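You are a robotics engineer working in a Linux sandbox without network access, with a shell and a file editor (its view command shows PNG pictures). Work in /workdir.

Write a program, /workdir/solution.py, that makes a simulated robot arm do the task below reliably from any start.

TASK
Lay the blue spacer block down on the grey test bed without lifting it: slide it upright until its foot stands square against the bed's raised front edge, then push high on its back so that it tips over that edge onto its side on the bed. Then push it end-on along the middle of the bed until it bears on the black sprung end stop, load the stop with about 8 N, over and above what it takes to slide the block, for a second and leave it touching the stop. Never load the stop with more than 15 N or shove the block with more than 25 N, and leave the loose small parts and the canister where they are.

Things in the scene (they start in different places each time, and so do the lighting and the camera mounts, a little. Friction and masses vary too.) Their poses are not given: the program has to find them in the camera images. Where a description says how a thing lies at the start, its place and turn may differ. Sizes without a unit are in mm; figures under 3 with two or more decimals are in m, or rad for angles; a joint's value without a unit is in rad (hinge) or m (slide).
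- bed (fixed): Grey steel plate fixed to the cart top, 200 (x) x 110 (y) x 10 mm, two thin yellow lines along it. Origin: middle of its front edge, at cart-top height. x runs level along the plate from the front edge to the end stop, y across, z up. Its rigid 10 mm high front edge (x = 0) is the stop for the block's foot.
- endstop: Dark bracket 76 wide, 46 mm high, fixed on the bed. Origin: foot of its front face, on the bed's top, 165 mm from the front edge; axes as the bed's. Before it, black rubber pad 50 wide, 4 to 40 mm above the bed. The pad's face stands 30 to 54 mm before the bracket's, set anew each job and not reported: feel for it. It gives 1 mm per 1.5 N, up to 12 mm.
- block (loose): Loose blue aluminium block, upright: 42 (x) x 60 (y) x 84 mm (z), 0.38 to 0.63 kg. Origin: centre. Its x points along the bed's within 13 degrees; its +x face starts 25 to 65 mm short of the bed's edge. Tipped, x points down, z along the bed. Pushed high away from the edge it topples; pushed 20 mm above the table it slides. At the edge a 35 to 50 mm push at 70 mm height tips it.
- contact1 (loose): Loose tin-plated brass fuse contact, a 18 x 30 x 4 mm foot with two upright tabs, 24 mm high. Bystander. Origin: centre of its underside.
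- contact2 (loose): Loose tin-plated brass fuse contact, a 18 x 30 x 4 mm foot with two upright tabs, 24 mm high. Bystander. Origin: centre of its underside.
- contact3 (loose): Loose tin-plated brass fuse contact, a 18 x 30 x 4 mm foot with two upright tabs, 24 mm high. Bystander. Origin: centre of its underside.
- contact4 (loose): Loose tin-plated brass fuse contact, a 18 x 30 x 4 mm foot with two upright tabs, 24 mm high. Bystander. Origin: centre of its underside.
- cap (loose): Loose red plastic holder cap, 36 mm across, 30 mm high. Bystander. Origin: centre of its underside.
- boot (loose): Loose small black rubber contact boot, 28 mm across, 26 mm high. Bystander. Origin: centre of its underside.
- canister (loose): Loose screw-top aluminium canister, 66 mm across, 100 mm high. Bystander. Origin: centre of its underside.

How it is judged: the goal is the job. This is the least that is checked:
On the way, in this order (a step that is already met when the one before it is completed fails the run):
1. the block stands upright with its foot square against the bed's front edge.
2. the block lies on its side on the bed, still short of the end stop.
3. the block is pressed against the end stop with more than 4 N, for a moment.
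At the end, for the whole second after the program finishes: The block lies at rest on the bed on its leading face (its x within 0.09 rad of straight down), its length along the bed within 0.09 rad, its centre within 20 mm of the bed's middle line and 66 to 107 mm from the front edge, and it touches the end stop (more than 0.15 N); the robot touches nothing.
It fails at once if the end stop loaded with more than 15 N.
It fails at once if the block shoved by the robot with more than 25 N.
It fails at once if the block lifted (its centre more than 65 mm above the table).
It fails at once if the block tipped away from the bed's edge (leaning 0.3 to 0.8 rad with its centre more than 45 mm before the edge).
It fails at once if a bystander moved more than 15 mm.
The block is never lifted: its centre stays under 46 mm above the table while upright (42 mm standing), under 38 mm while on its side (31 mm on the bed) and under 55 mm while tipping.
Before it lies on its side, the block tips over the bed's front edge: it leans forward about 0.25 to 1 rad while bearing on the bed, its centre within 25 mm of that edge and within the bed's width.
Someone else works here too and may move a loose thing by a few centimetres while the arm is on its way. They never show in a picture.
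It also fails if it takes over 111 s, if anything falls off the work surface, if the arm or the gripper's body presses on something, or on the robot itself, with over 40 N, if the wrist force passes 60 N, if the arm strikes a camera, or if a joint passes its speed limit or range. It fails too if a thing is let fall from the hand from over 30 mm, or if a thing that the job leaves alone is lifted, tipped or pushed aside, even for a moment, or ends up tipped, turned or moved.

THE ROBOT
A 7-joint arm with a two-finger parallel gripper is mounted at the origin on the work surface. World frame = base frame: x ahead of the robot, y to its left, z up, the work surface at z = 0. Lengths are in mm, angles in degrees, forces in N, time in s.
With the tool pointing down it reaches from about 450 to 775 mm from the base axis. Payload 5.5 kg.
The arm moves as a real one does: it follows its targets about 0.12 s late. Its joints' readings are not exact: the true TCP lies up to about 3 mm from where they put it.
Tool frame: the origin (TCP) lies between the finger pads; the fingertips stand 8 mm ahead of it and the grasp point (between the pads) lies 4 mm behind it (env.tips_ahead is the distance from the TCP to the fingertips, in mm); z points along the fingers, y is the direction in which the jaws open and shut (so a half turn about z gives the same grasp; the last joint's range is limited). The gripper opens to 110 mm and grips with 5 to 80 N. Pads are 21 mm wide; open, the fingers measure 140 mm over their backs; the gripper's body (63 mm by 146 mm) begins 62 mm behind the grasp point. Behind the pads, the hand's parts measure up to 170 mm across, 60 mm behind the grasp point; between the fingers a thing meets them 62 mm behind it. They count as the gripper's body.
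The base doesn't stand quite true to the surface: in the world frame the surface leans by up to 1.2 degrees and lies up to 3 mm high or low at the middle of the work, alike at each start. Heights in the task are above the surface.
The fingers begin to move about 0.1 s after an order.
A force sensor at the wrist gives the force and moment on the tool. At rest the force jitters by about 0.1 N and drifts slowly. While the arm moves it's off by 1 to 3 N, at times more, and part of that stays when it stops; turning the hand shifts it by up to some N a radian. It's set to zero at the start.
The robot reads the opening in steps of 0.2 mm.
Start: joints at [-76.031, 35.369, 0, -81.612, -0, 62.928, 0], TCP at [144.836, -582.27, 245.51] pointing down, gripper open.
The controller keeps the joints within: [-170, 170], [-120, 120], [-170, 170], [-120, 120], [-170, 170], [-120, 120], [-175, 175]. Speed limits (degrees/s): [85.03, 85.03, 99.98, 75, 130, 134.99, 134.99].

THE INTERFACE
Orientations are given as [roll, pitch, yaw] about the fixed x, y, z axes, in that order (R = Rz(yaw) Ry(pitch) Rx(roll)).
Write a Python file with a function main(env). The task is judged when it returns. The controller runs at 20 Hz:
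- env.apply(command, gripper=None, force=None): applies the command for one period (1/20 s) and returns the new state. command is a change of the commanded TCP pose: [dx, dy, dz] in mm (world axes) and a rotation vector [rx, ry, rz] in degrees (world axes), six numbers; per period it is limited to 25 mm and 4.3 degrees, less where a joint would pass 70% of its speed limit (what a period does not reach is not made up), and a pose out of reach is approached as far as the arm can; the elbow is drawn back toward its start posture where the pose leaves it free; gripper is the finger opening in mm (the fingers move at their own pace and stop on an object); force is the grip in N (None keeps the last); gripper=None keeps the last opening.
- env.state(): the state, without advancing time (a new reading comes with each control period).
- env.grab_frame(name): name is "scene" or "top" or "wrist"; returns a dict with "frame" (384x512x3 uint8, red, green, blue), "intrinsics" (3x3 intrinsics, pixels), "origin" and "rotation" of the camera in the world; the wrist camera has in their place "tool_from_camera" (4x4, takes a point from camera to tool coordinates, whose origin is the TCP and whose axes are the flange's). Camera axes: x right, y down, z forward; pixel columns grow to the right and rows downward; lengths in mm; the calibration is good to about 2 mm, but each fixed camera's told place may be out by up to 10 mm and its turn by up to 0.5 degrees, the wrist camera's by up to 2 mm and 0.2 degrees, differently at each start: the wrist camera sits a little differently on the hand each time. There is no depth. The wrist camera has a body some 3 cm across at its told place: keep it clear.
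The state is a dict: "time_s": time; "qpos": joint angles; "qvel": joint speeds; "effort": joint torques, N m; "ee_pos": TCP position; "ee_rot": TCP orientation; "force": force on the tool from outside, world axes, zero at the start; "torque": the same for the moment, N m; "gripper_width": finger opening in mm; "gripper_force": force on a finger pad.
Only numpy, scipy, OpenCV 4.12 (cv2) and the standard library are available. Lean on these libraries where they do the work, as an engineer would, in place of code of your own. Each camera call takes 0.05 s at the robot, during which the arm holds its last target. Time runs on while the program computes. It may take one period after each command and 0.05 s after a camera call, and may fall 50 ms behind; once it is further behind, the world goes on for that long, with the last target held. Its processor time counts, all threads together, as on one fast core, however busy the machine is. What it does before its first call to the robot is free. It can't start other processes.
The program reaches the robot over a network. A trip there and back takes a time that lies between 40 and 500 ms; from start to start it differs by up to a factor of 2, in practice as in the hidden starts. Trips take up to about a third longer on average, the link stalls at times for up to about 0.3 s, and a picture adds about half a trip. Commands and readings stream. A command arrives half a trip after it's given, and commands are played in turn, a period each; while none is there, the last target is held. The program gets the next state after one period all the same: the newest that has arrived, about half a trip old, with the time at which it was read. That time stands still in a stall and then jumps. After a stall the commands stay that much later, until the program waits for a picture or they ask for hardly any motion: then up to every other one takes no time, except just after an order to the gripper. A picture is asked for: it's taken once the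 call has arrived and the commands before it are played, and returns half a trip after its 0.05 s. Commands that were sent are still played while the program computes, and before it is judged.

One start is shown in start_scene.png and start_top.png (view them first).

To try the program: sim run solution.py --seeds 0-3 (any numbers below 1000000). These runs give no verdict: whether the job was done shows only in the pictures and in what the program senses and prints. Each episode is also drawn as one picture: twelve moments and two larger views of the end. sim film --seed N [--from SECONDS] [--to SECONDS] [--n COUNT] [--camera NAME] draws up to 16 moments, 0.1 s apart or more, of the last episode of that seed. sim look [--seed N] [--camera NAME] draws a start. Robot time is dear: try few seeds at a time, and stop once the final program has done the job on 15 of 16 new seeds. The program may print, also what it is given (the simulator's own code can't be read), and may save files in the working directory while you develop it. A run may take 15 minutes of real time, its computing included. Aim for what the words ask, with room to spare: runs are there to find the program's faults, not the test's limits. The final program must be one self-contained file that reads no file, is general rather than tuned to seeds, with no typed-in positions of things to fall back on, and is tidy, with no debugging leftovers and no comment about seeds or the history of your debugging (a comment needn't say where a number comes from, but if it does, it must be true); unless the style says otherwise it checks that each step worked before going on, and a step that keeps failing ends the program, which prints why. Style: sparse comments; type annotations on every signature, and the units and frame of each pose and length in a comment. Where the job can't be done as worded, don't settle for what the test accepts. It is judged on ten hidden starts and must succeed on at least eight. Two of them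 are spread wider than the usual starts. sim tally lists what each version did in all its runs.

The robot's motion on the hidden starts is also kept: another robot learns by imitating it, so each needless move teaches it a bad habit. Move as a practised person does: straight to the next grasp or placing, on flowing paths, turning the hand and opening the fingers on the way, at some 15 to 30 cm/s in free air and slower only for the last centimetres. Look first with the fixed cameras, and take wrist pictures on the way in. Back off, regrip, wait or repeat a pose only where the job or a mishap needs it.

View /workdir/start_scene.png

View /workdir/start_top.png

```bash
cd /workdir; ls -la; sim --help; sim run --help; sim look --help; sim film --help; nproc; python3 -c "import cv2,scipy,sys;print(sys.version)"
```

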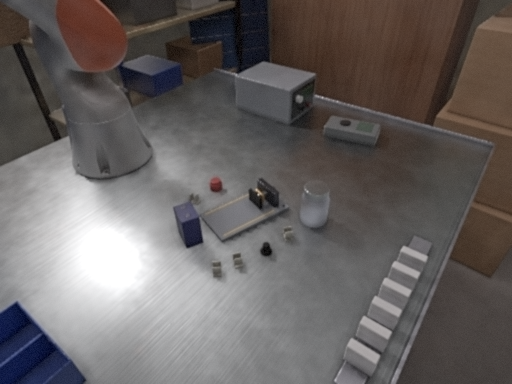

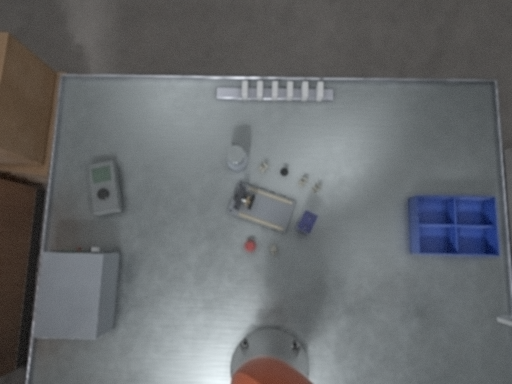

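```text
total 492
drwxr-xr-x  3 agent agent   4096 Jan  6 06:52 .
drwxr-xr-x 23 root  root    4096 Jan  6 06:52 ..
drwxr-xr-x  2 agent agent   4096 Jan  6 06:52 pics
-rw-r--r--  1 agent agent 253100 Jan  1  1970 start_scene.png
-rw-r--r--  1 agent agent 234056 Jan  1  1970 start_top.png
usage: sim [-h] {run,look,film,tally} ...

positional arguments:
  {run,look,film,tally}

options:
  -h, --help            show this help message and exit
usage: sim run [-h] [--seeds SEEDS] [--film] program

positional arguments:
  program

options:
  -h, --help     show this help message and exit
  --seeds SEEDS
  --film
usage: sim look [-h] [--seed SEED] [--camera CAMERA]

options:
  -h, --help       show this help message and exit
  --seed SEED
  --camera CAMERA
usage: sim film [-h] [--seed SEED] [--from START] [--to STOP] [--n N]
                [--camera CAMERA]

options:
  -h, --help       show this help message and exit
  --seed SEED
  --from START
  --to STOP
  --n N
  --camera CAMERA
4
3.13.15 (main, Aug  5 2026, 12:25:43) [GCC 15.3.0]
```

```bash
cd /workdir; mkdir -p data; cat > probe.py <<'E'
import numpy as np, cv2, pickle, time, os
def main(env):
    s=env.state(); print(s)
    d={}
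    for n in ("top","scene","wrist"):
        f=env.grab_frame(n); d[n]=f
        print(n,{k:np.round(v,3).tolist() for k,v in f.items() if k!='frame'}, env.state()['time_s'])
    print([a for a in dir(env) if not a.startswith('_')], env.tips_ahead)
    k=len(os.listdir('data'))
    pickle.dump(d,open(f'data/p{k}.pkl','wb'))
E
sim run probe.py --seeds 0-0; ls data pics; for s in 1 2 3 4 5 6; do sim look --seed $s --camera top; done; sim tally
```

```text
seed 0: ran (2.74 s)
  peaks (forces smoothed over 0.04 s; joint_speed as a share of its limit): {'wrist_N': 0.03, 'joint_speed': 0.0}
  printed:
    {'time_s': 0.0, 'qpos': array([-7.60317859e+01,  3.53685252e+01,  5.55562190e-04, -8.16119730e+01,
            1.47818688e-06,  6.29272340e+01,  5.53853046e-04]), 'qvel': array([-0.05140316,  0.00059384, -0.01408684, -0.00496207,  0.00616312,
            0.009677  ,  0.02947124]), 'effort': array([-3.38005980e-01, -6.03480070e+01, -6.59456004e-01,  2.46160273e+01,
           -6.55061521e-01,  2.67801751e-02,  2.33607690e-02]), 'ee_pos': array([ 144.83973067, -582.2740826 ,  245.51275257]), 'ee_rot': array([1.79999676e+02, 9.22678458e-02, 1.03968112e+02]), 'force': array([0., 0., 0.]), 'torque': array([-0.00292537, -0.00189223, -0.00440021]), 'gripper_force': 0.0, 'gripper_width': 110.594}
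    top {'intrinsics': [[365.452, 0.0, 255.634], [0.0, 365.452, 192.962], [0.0, 0.0, 1.0]], 'origin': [371.091, 34.491, 1188.488], 'rotation': [-171.798, -0.21, -90.584]} 0.3333
    scene {'intrinsics': [[349.124, 0.0, 252.531], [0.0, 349.124, 192.677], [0.0, 0.0, 1.0]], 'origin': [894.956, -479.186, 648.598], 'rotation': [-132.714, -0.272, 36.021]} 0.8167
    wrist {'intrinsics': [[384.889, 0.0, 259.909], [0.0, 384.889, 190.239], [0.0, 0.0, 1.0]], 'tool_from_camera': [[-0.0, 0.954, 0.299, -77.157], [-1.0, 0.0, -0.001, -23.326], [-0.001, -0.299, 0.954, -129.787], [0.0, 0.0, 0.0, 1.0]]} 1.2917
    ['Unreachable', 'apply', 'grab_frame', 'state', 'tips_ahead'] 8.0
1 run
data:
p0.pkl

pics:
picture: /workdir/pics/look_1.png
picture: /workdir/pics/look_2.png
picture: /workdir/pics/look_3.png
picture: /workdir/pics/look_4.png
picture: /workdir/pics/look_5.png
picture: /workdir/pics/look_6.png
version 1, probe.py: 1 runs, on seeds 0; peak wrist force 0 N, highest fall 0 mm, largest shift of a thing to be left alone 0 mm
The program as it stands hasn't run.
```

```bash
cd /workdir; for s in 7 8 9 10 11 12; do sim look --seed $s --camera top >/dev/null; done; python3 -c "
import cv2,numpy as np,pickle
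ims=[cv2.imread(f'pics/look_{i}.png') for i in range(1,13)]
print(ims[0].shape)
cv2.imwrite('pics/m.png',np.vstack([np.hstack(ims[i:i+4]) for i in (0,4,8)]))
d=pickle.load(open('data/p0.pkl','rb'))
a=cv2.resize(d['top']['frame'][130:280,190:350,::-1],None,fx=5,fy=5,interpolation=cv2.INTER_CUBIC)
b=cv2.resize(d['scene']['frame'][150:300,160:340,::-1],None,fx=5,fy=5,interpolation=cv2.INTER_CUBIC)
cv2.imwrite('pics/z.png',np.hstack([a,b]))
cv2.imwrite('pics/w.png',d['wrist']['frame'][...,::-1])
"
```

View /workdir/pics/m.png

View /workdir/pics/z.png

View /workdir/pics/w.png

```text
(384, 512, 3)
```

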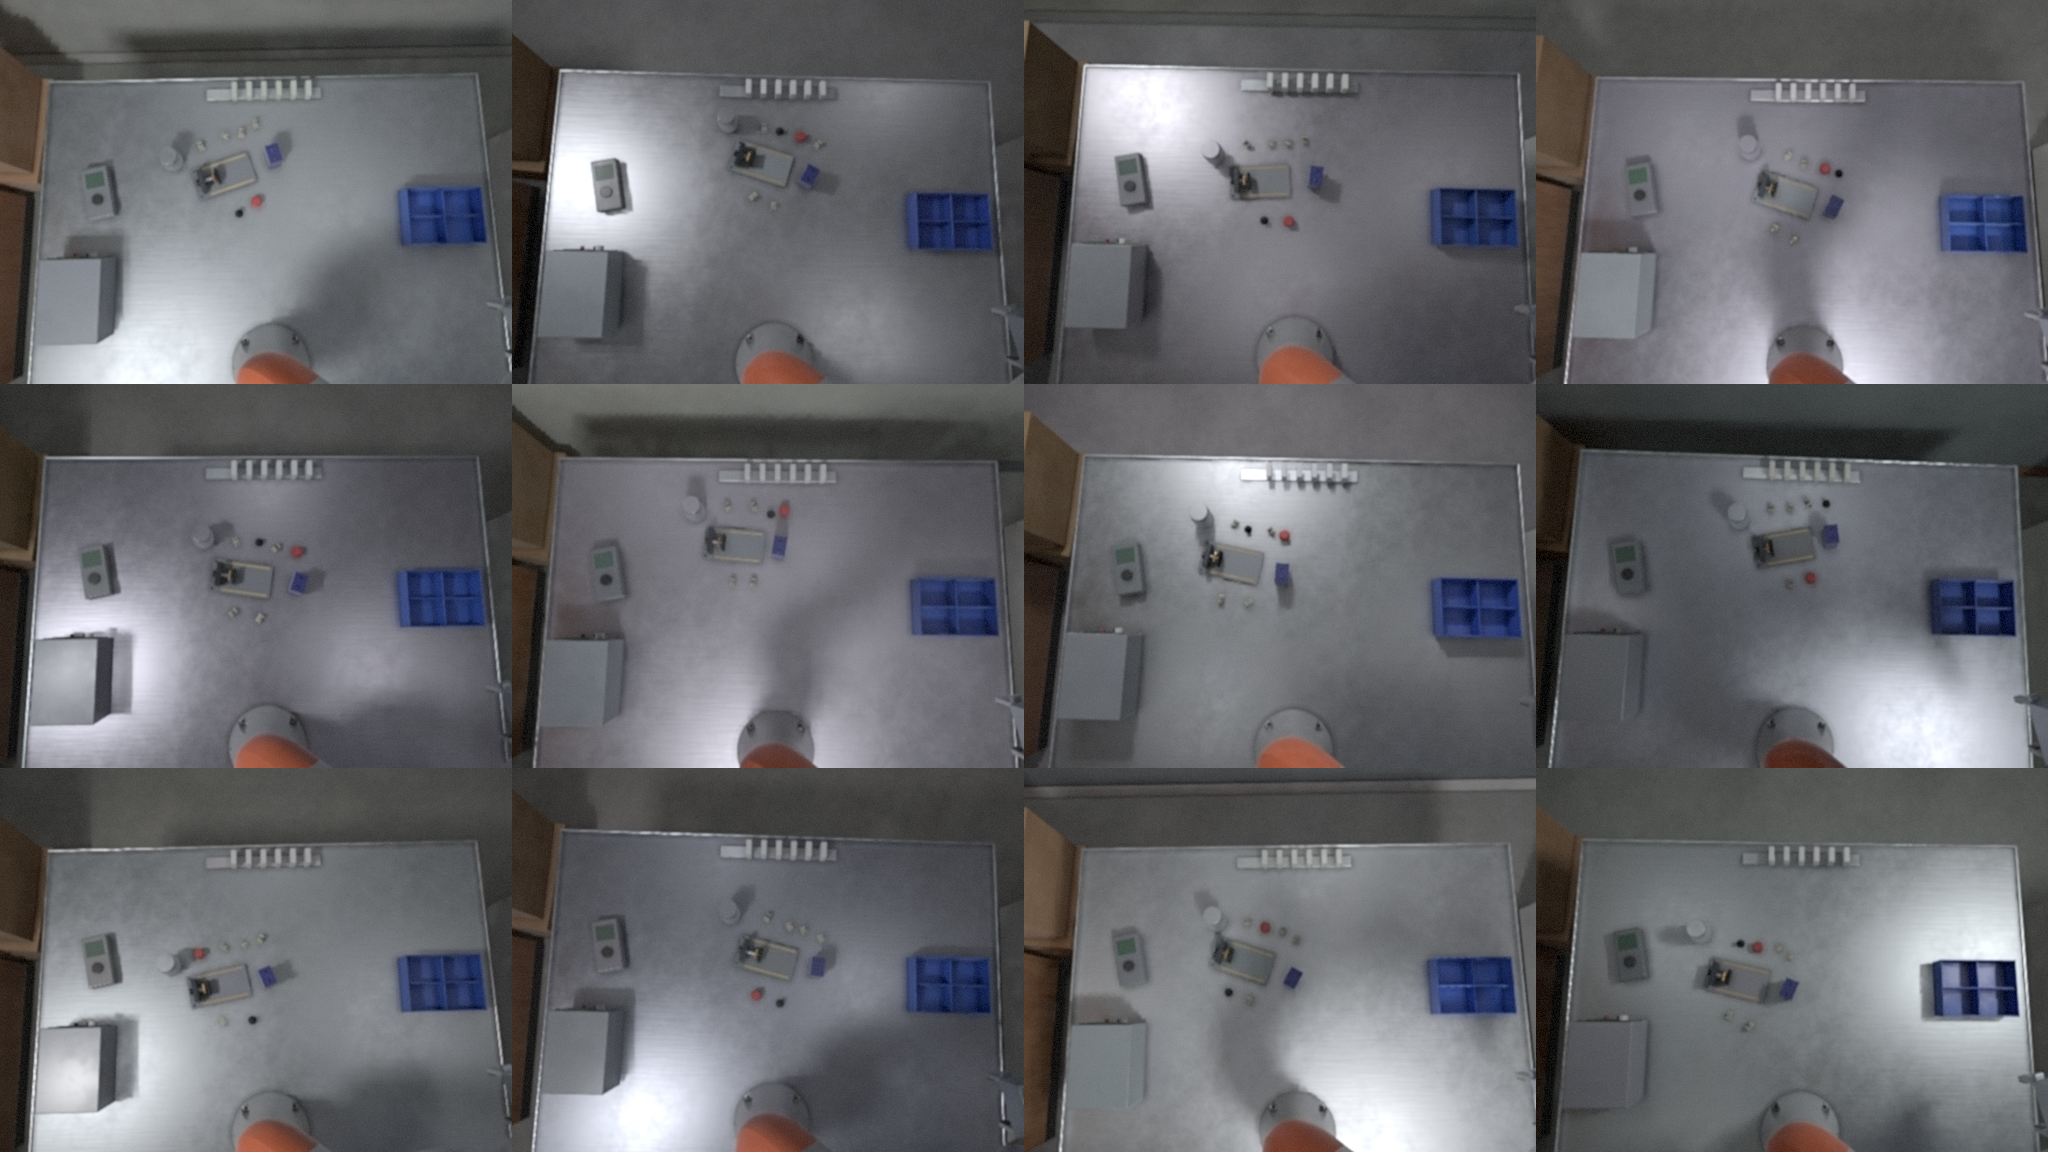

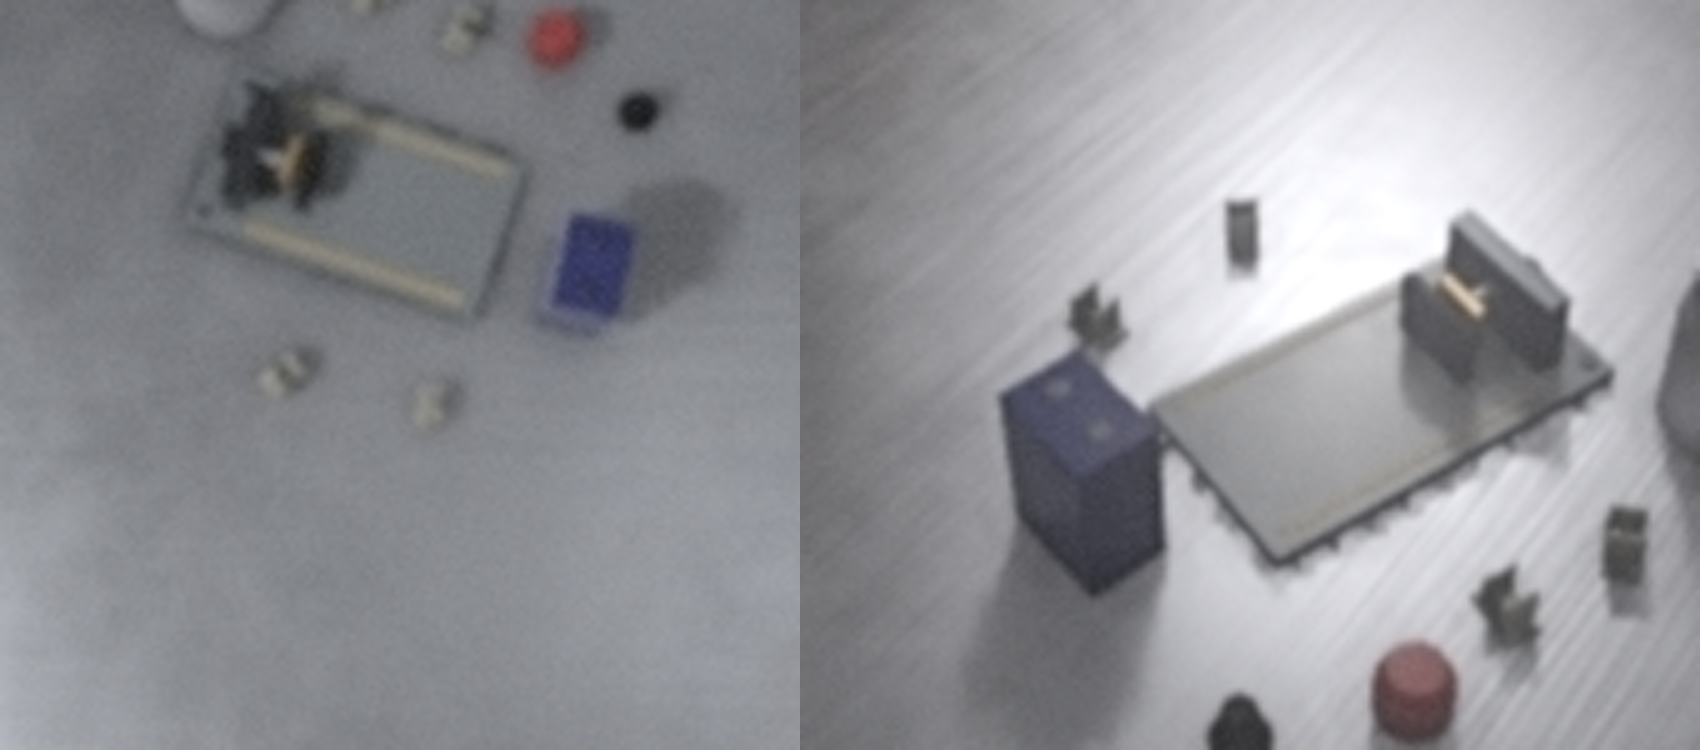

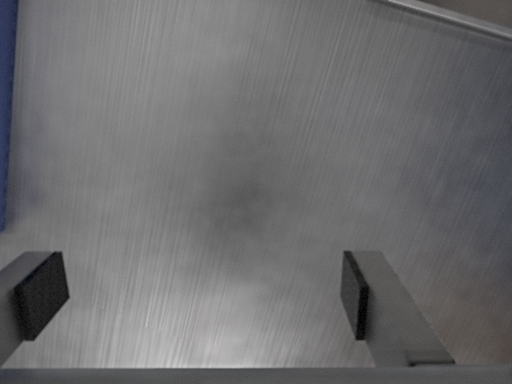

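```bash
cd /workdir; cat > probe.py <<'E'
import numpy as np, cv2, pickle, time, os
from scipy.spatial.transform import Rotation as Ro, Slerp
def main(env):
    d={}
    for n in ("top","scene"): d[n]=env.grab_frame(n)
    f=d['top']; im=cv2.GaussianBlur(f['frame'].astype(np.float32),(0,0),1)
    m=((im[...,2]-np.maximum(im[...,0],im[...,1]))/(im.sum(2)/3+10)>0.25).astype(np.uint8)
    n,l,st,c=cv2.connectedComponentsWithStats(m)
    i=min([i for i in range(1,n) if 100<st[i,4]<700],key=lambda i:np.hypot(*(c[i]-[290,190])))
    R=Ro.from_euler('xyz',f['rotation'],degrees=True).as_matrix(); o=np.array(f['origin'])
    r=R@np.linalg.solve(f['intrinsics'],[*c[i],1]); b=o+r*(70-o[2])/r[2]; print(b)
    s=env.state(); p=s['ee_pos'].copy(); q=Ro.from_euler('xyz',s['ee_rot'],degrees=True)
    log=[]
    def go(p1,tilt,T,g):
        nonlocal p,q
        q1=Ro.from_euler('x',tilt,degrees=True)*Ro.from_euler('xyz',[180,0,90],degrees=True)
        sl=Slerp([0,1],Ro.concatenate([q,q1])); p0=p.copy(); N=int(T*20)
        for k in range(1,N+1):
            u=k/N;u=u*u*(3-2*u); pn=p0+(p1-p0)*u; qn=sl(u)
            s=env.apply(np.r_[pn-p,(qn*q.inv()).as_rotvec(degrees=True)],gripper=g); p,q=pn,qn
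            log.append((p.copy(),s))
    def pic(name):
        t0=env.state()['time_s']
        f=env.grab_frame('wrist'); s=env.state(); f['state']=s; d[name]=f
        print(name,t0,s['time_s'],np.round(s['ee_pos']-p,2),np.round(s['qvel'],1),np.round(s['qpos']),np.round(s['force'],1))
        for k in range(10):
            s=env.apply(np.zeros(6)); log.append((p.copy(),s))
        f=env.grab_frame('wrist'); s=env.state(); f['state']=s; d[name+'s']=f
        print(name,s['time_s'],np.round(s['ee_pos']-p,2),np.round(s['force'],1))
    go(np.array([b[0],b[1]-30,170]),8,2.8,None); pic('w1')
    go(np.array([b[0],b[1]-60,90]),20,1.0,24); pic('w2')
    go(np.array([b[0],b[1]-65,35]),20,0.8,24); pic('w3')
    d['log']=log
    k=len(os.listdir('data'))
    pickle.dump(d,open(f'data/p{k}.pkl','wb'))
E
sim run probe.py --seeds 1-3; python3 -c "
import cv2,numpy as np,pickle
rows=[]
for k in (1,2,3):
    d=pickle.load(open(f'data/p{k}.pkl','rb'))
    rows.append(np.hstack([d[n]['frame'][...,::-1] for n in ('w1','w1s','w2s','w3s')]))
cv2.imwrite('pics/m.png',np.vstack(rows))
"
```

View /workdir/pics/m.png

```text
seed 1: ran (11.59 s)
  peaks (forces smoothed over 0.04 s; joint_speed as a share of its limit): {'wrist_N': 1.28, 'joint_speed': 0.45}
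  printed:
    [649.91678563 -11.23535408  70.        ]
    w1 3.6333 4.2 [-0.09 -0.02 -0.02] [ 0.2  0.2 -0.2  0.3  0.1  0.2  0.2] [-10.  48.   6. -73.   4.  61.  82.] [-0.5 -0.6 -0.5]
    w1 5.2167 [0.01 0.03 0.01] [-0.7 -0.5 -0.4]
    w2 6.225 6.775 [-0.03 -0.    0.02] [-0.1  0.1  0.1  0.   0.1 -0.  -0.2] [-21.  57.  11. -70.  12.  58.  69.] [-0.4 -0.8 -0.8]
    w2 7.775 [ 0.   -0.01  0.  ] [-0.4 -0.6 -0.9]
    w3 8.6 9.125 [-0.04  0.01  0.07] [ 0.   0.2 -0.   0.1  0.  -0.2 -0.1] [-21.  62.  11. -69.  12.  55.  67.] [-0.7 -0.7 -1. ]
    w3 10.15 [0. 0. 0.] [-0.4 -0.7 -0.9]
seed 2: ran (10.33 s)
  peaks (forces smoothed over 0.04 s; joint_speed as a share of its limit): {'wrist_N': 1.17, 'joint_speed': 0.38}
  printed:
    [ 597.26830124 -101.831042     70.        ]
    w1 3.4 3.7583 [-0.23 -0.13  0.03] [ 0.5  0.4 -0.2  0.7  0.1  0.2  0.6] [-19.  43.   5. -80.   5.  58.  72.] [-0.2 -0.1 -0.1]
    w1 4.6333 [0.01 0.03 0.01] [-0.2 -0.4 -0. ]
    w2 5.6333 5.9833 [-0.1   0.05  0.26] [-0.7  1.   0.4  0.7  0.5  0.3 -1. ] [-29.  55.  10. -75.  12.  59.  60.] [-0.2 -0.5 -0.4]
    w2 6.8917 [-0.   -0.01  0.01] [ 0.1 -0.3 -0. ]
    w3 7.6833 8.0667 [-0.07  0.05  0.23] [ 0.   0.4 -0.   0.1 -0.1 -0.4 -0.1] [-29.  60.  10. -74.  12.  55.  59.] [-0.1 -0.1 -0.1]
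    w3 8.9333 [-0. -0.  0.] [ 0.2 -0.3 -0. ]
seed 3: ran (10.26 s)
  peaks (forces smoothed over 0.04 s; joint_speed as a share of its limit): {'wrist_N': 1.71, 'joint_speed': 0.39}
  printed:
    [568.25303845 -61.62117739  70.        ]
    w1 3.3833 3.725 [-0.26 -0.2   0.02] [ 0.7  0.4 -0.3  0.7  0.2  0.2  0.6] [-17.  39.   6. -88.   5.  54.  75.] [ 0.2  0.2 -0.1]
    w1 4.5667 [ 0.01  0.02 -0.  ] [-0.2 -0.  -0. ]
    w2 5.5583 5.9 [-0.1   0.07  0.31] [-0.9  1.2  0.5  0.7  0.7  0.2 -1.3] [-28.  51.  11. -84.  13.  53.  61.] [-0.3 -0.2 -0.4]
    w2 6.7833 [ 0.    0.01 -0.  ] [ 0.1 -0.3  0. ]
    w3 7.5833 7.9917 [-0.07  0.06  0.32] [ 0.   0.7 -0.1  0.3  0.  -0.5 -0.2] [-28.  56.  11. -83.  13.  49.  59.] [ 0.  -0.3 -0.4]
    w3 8.8667 [-0.    0.01 -0.  ] [ 0.  -0.3 -0.3]
seed 1 drawn, picture: /workdir/pics/film_4_1.png
seed 2 drawn, picture: /workdir/pics/film_4_2.png
seed 3 drawn, picture: /workdir/pics/film_4_3.png
3 run
```

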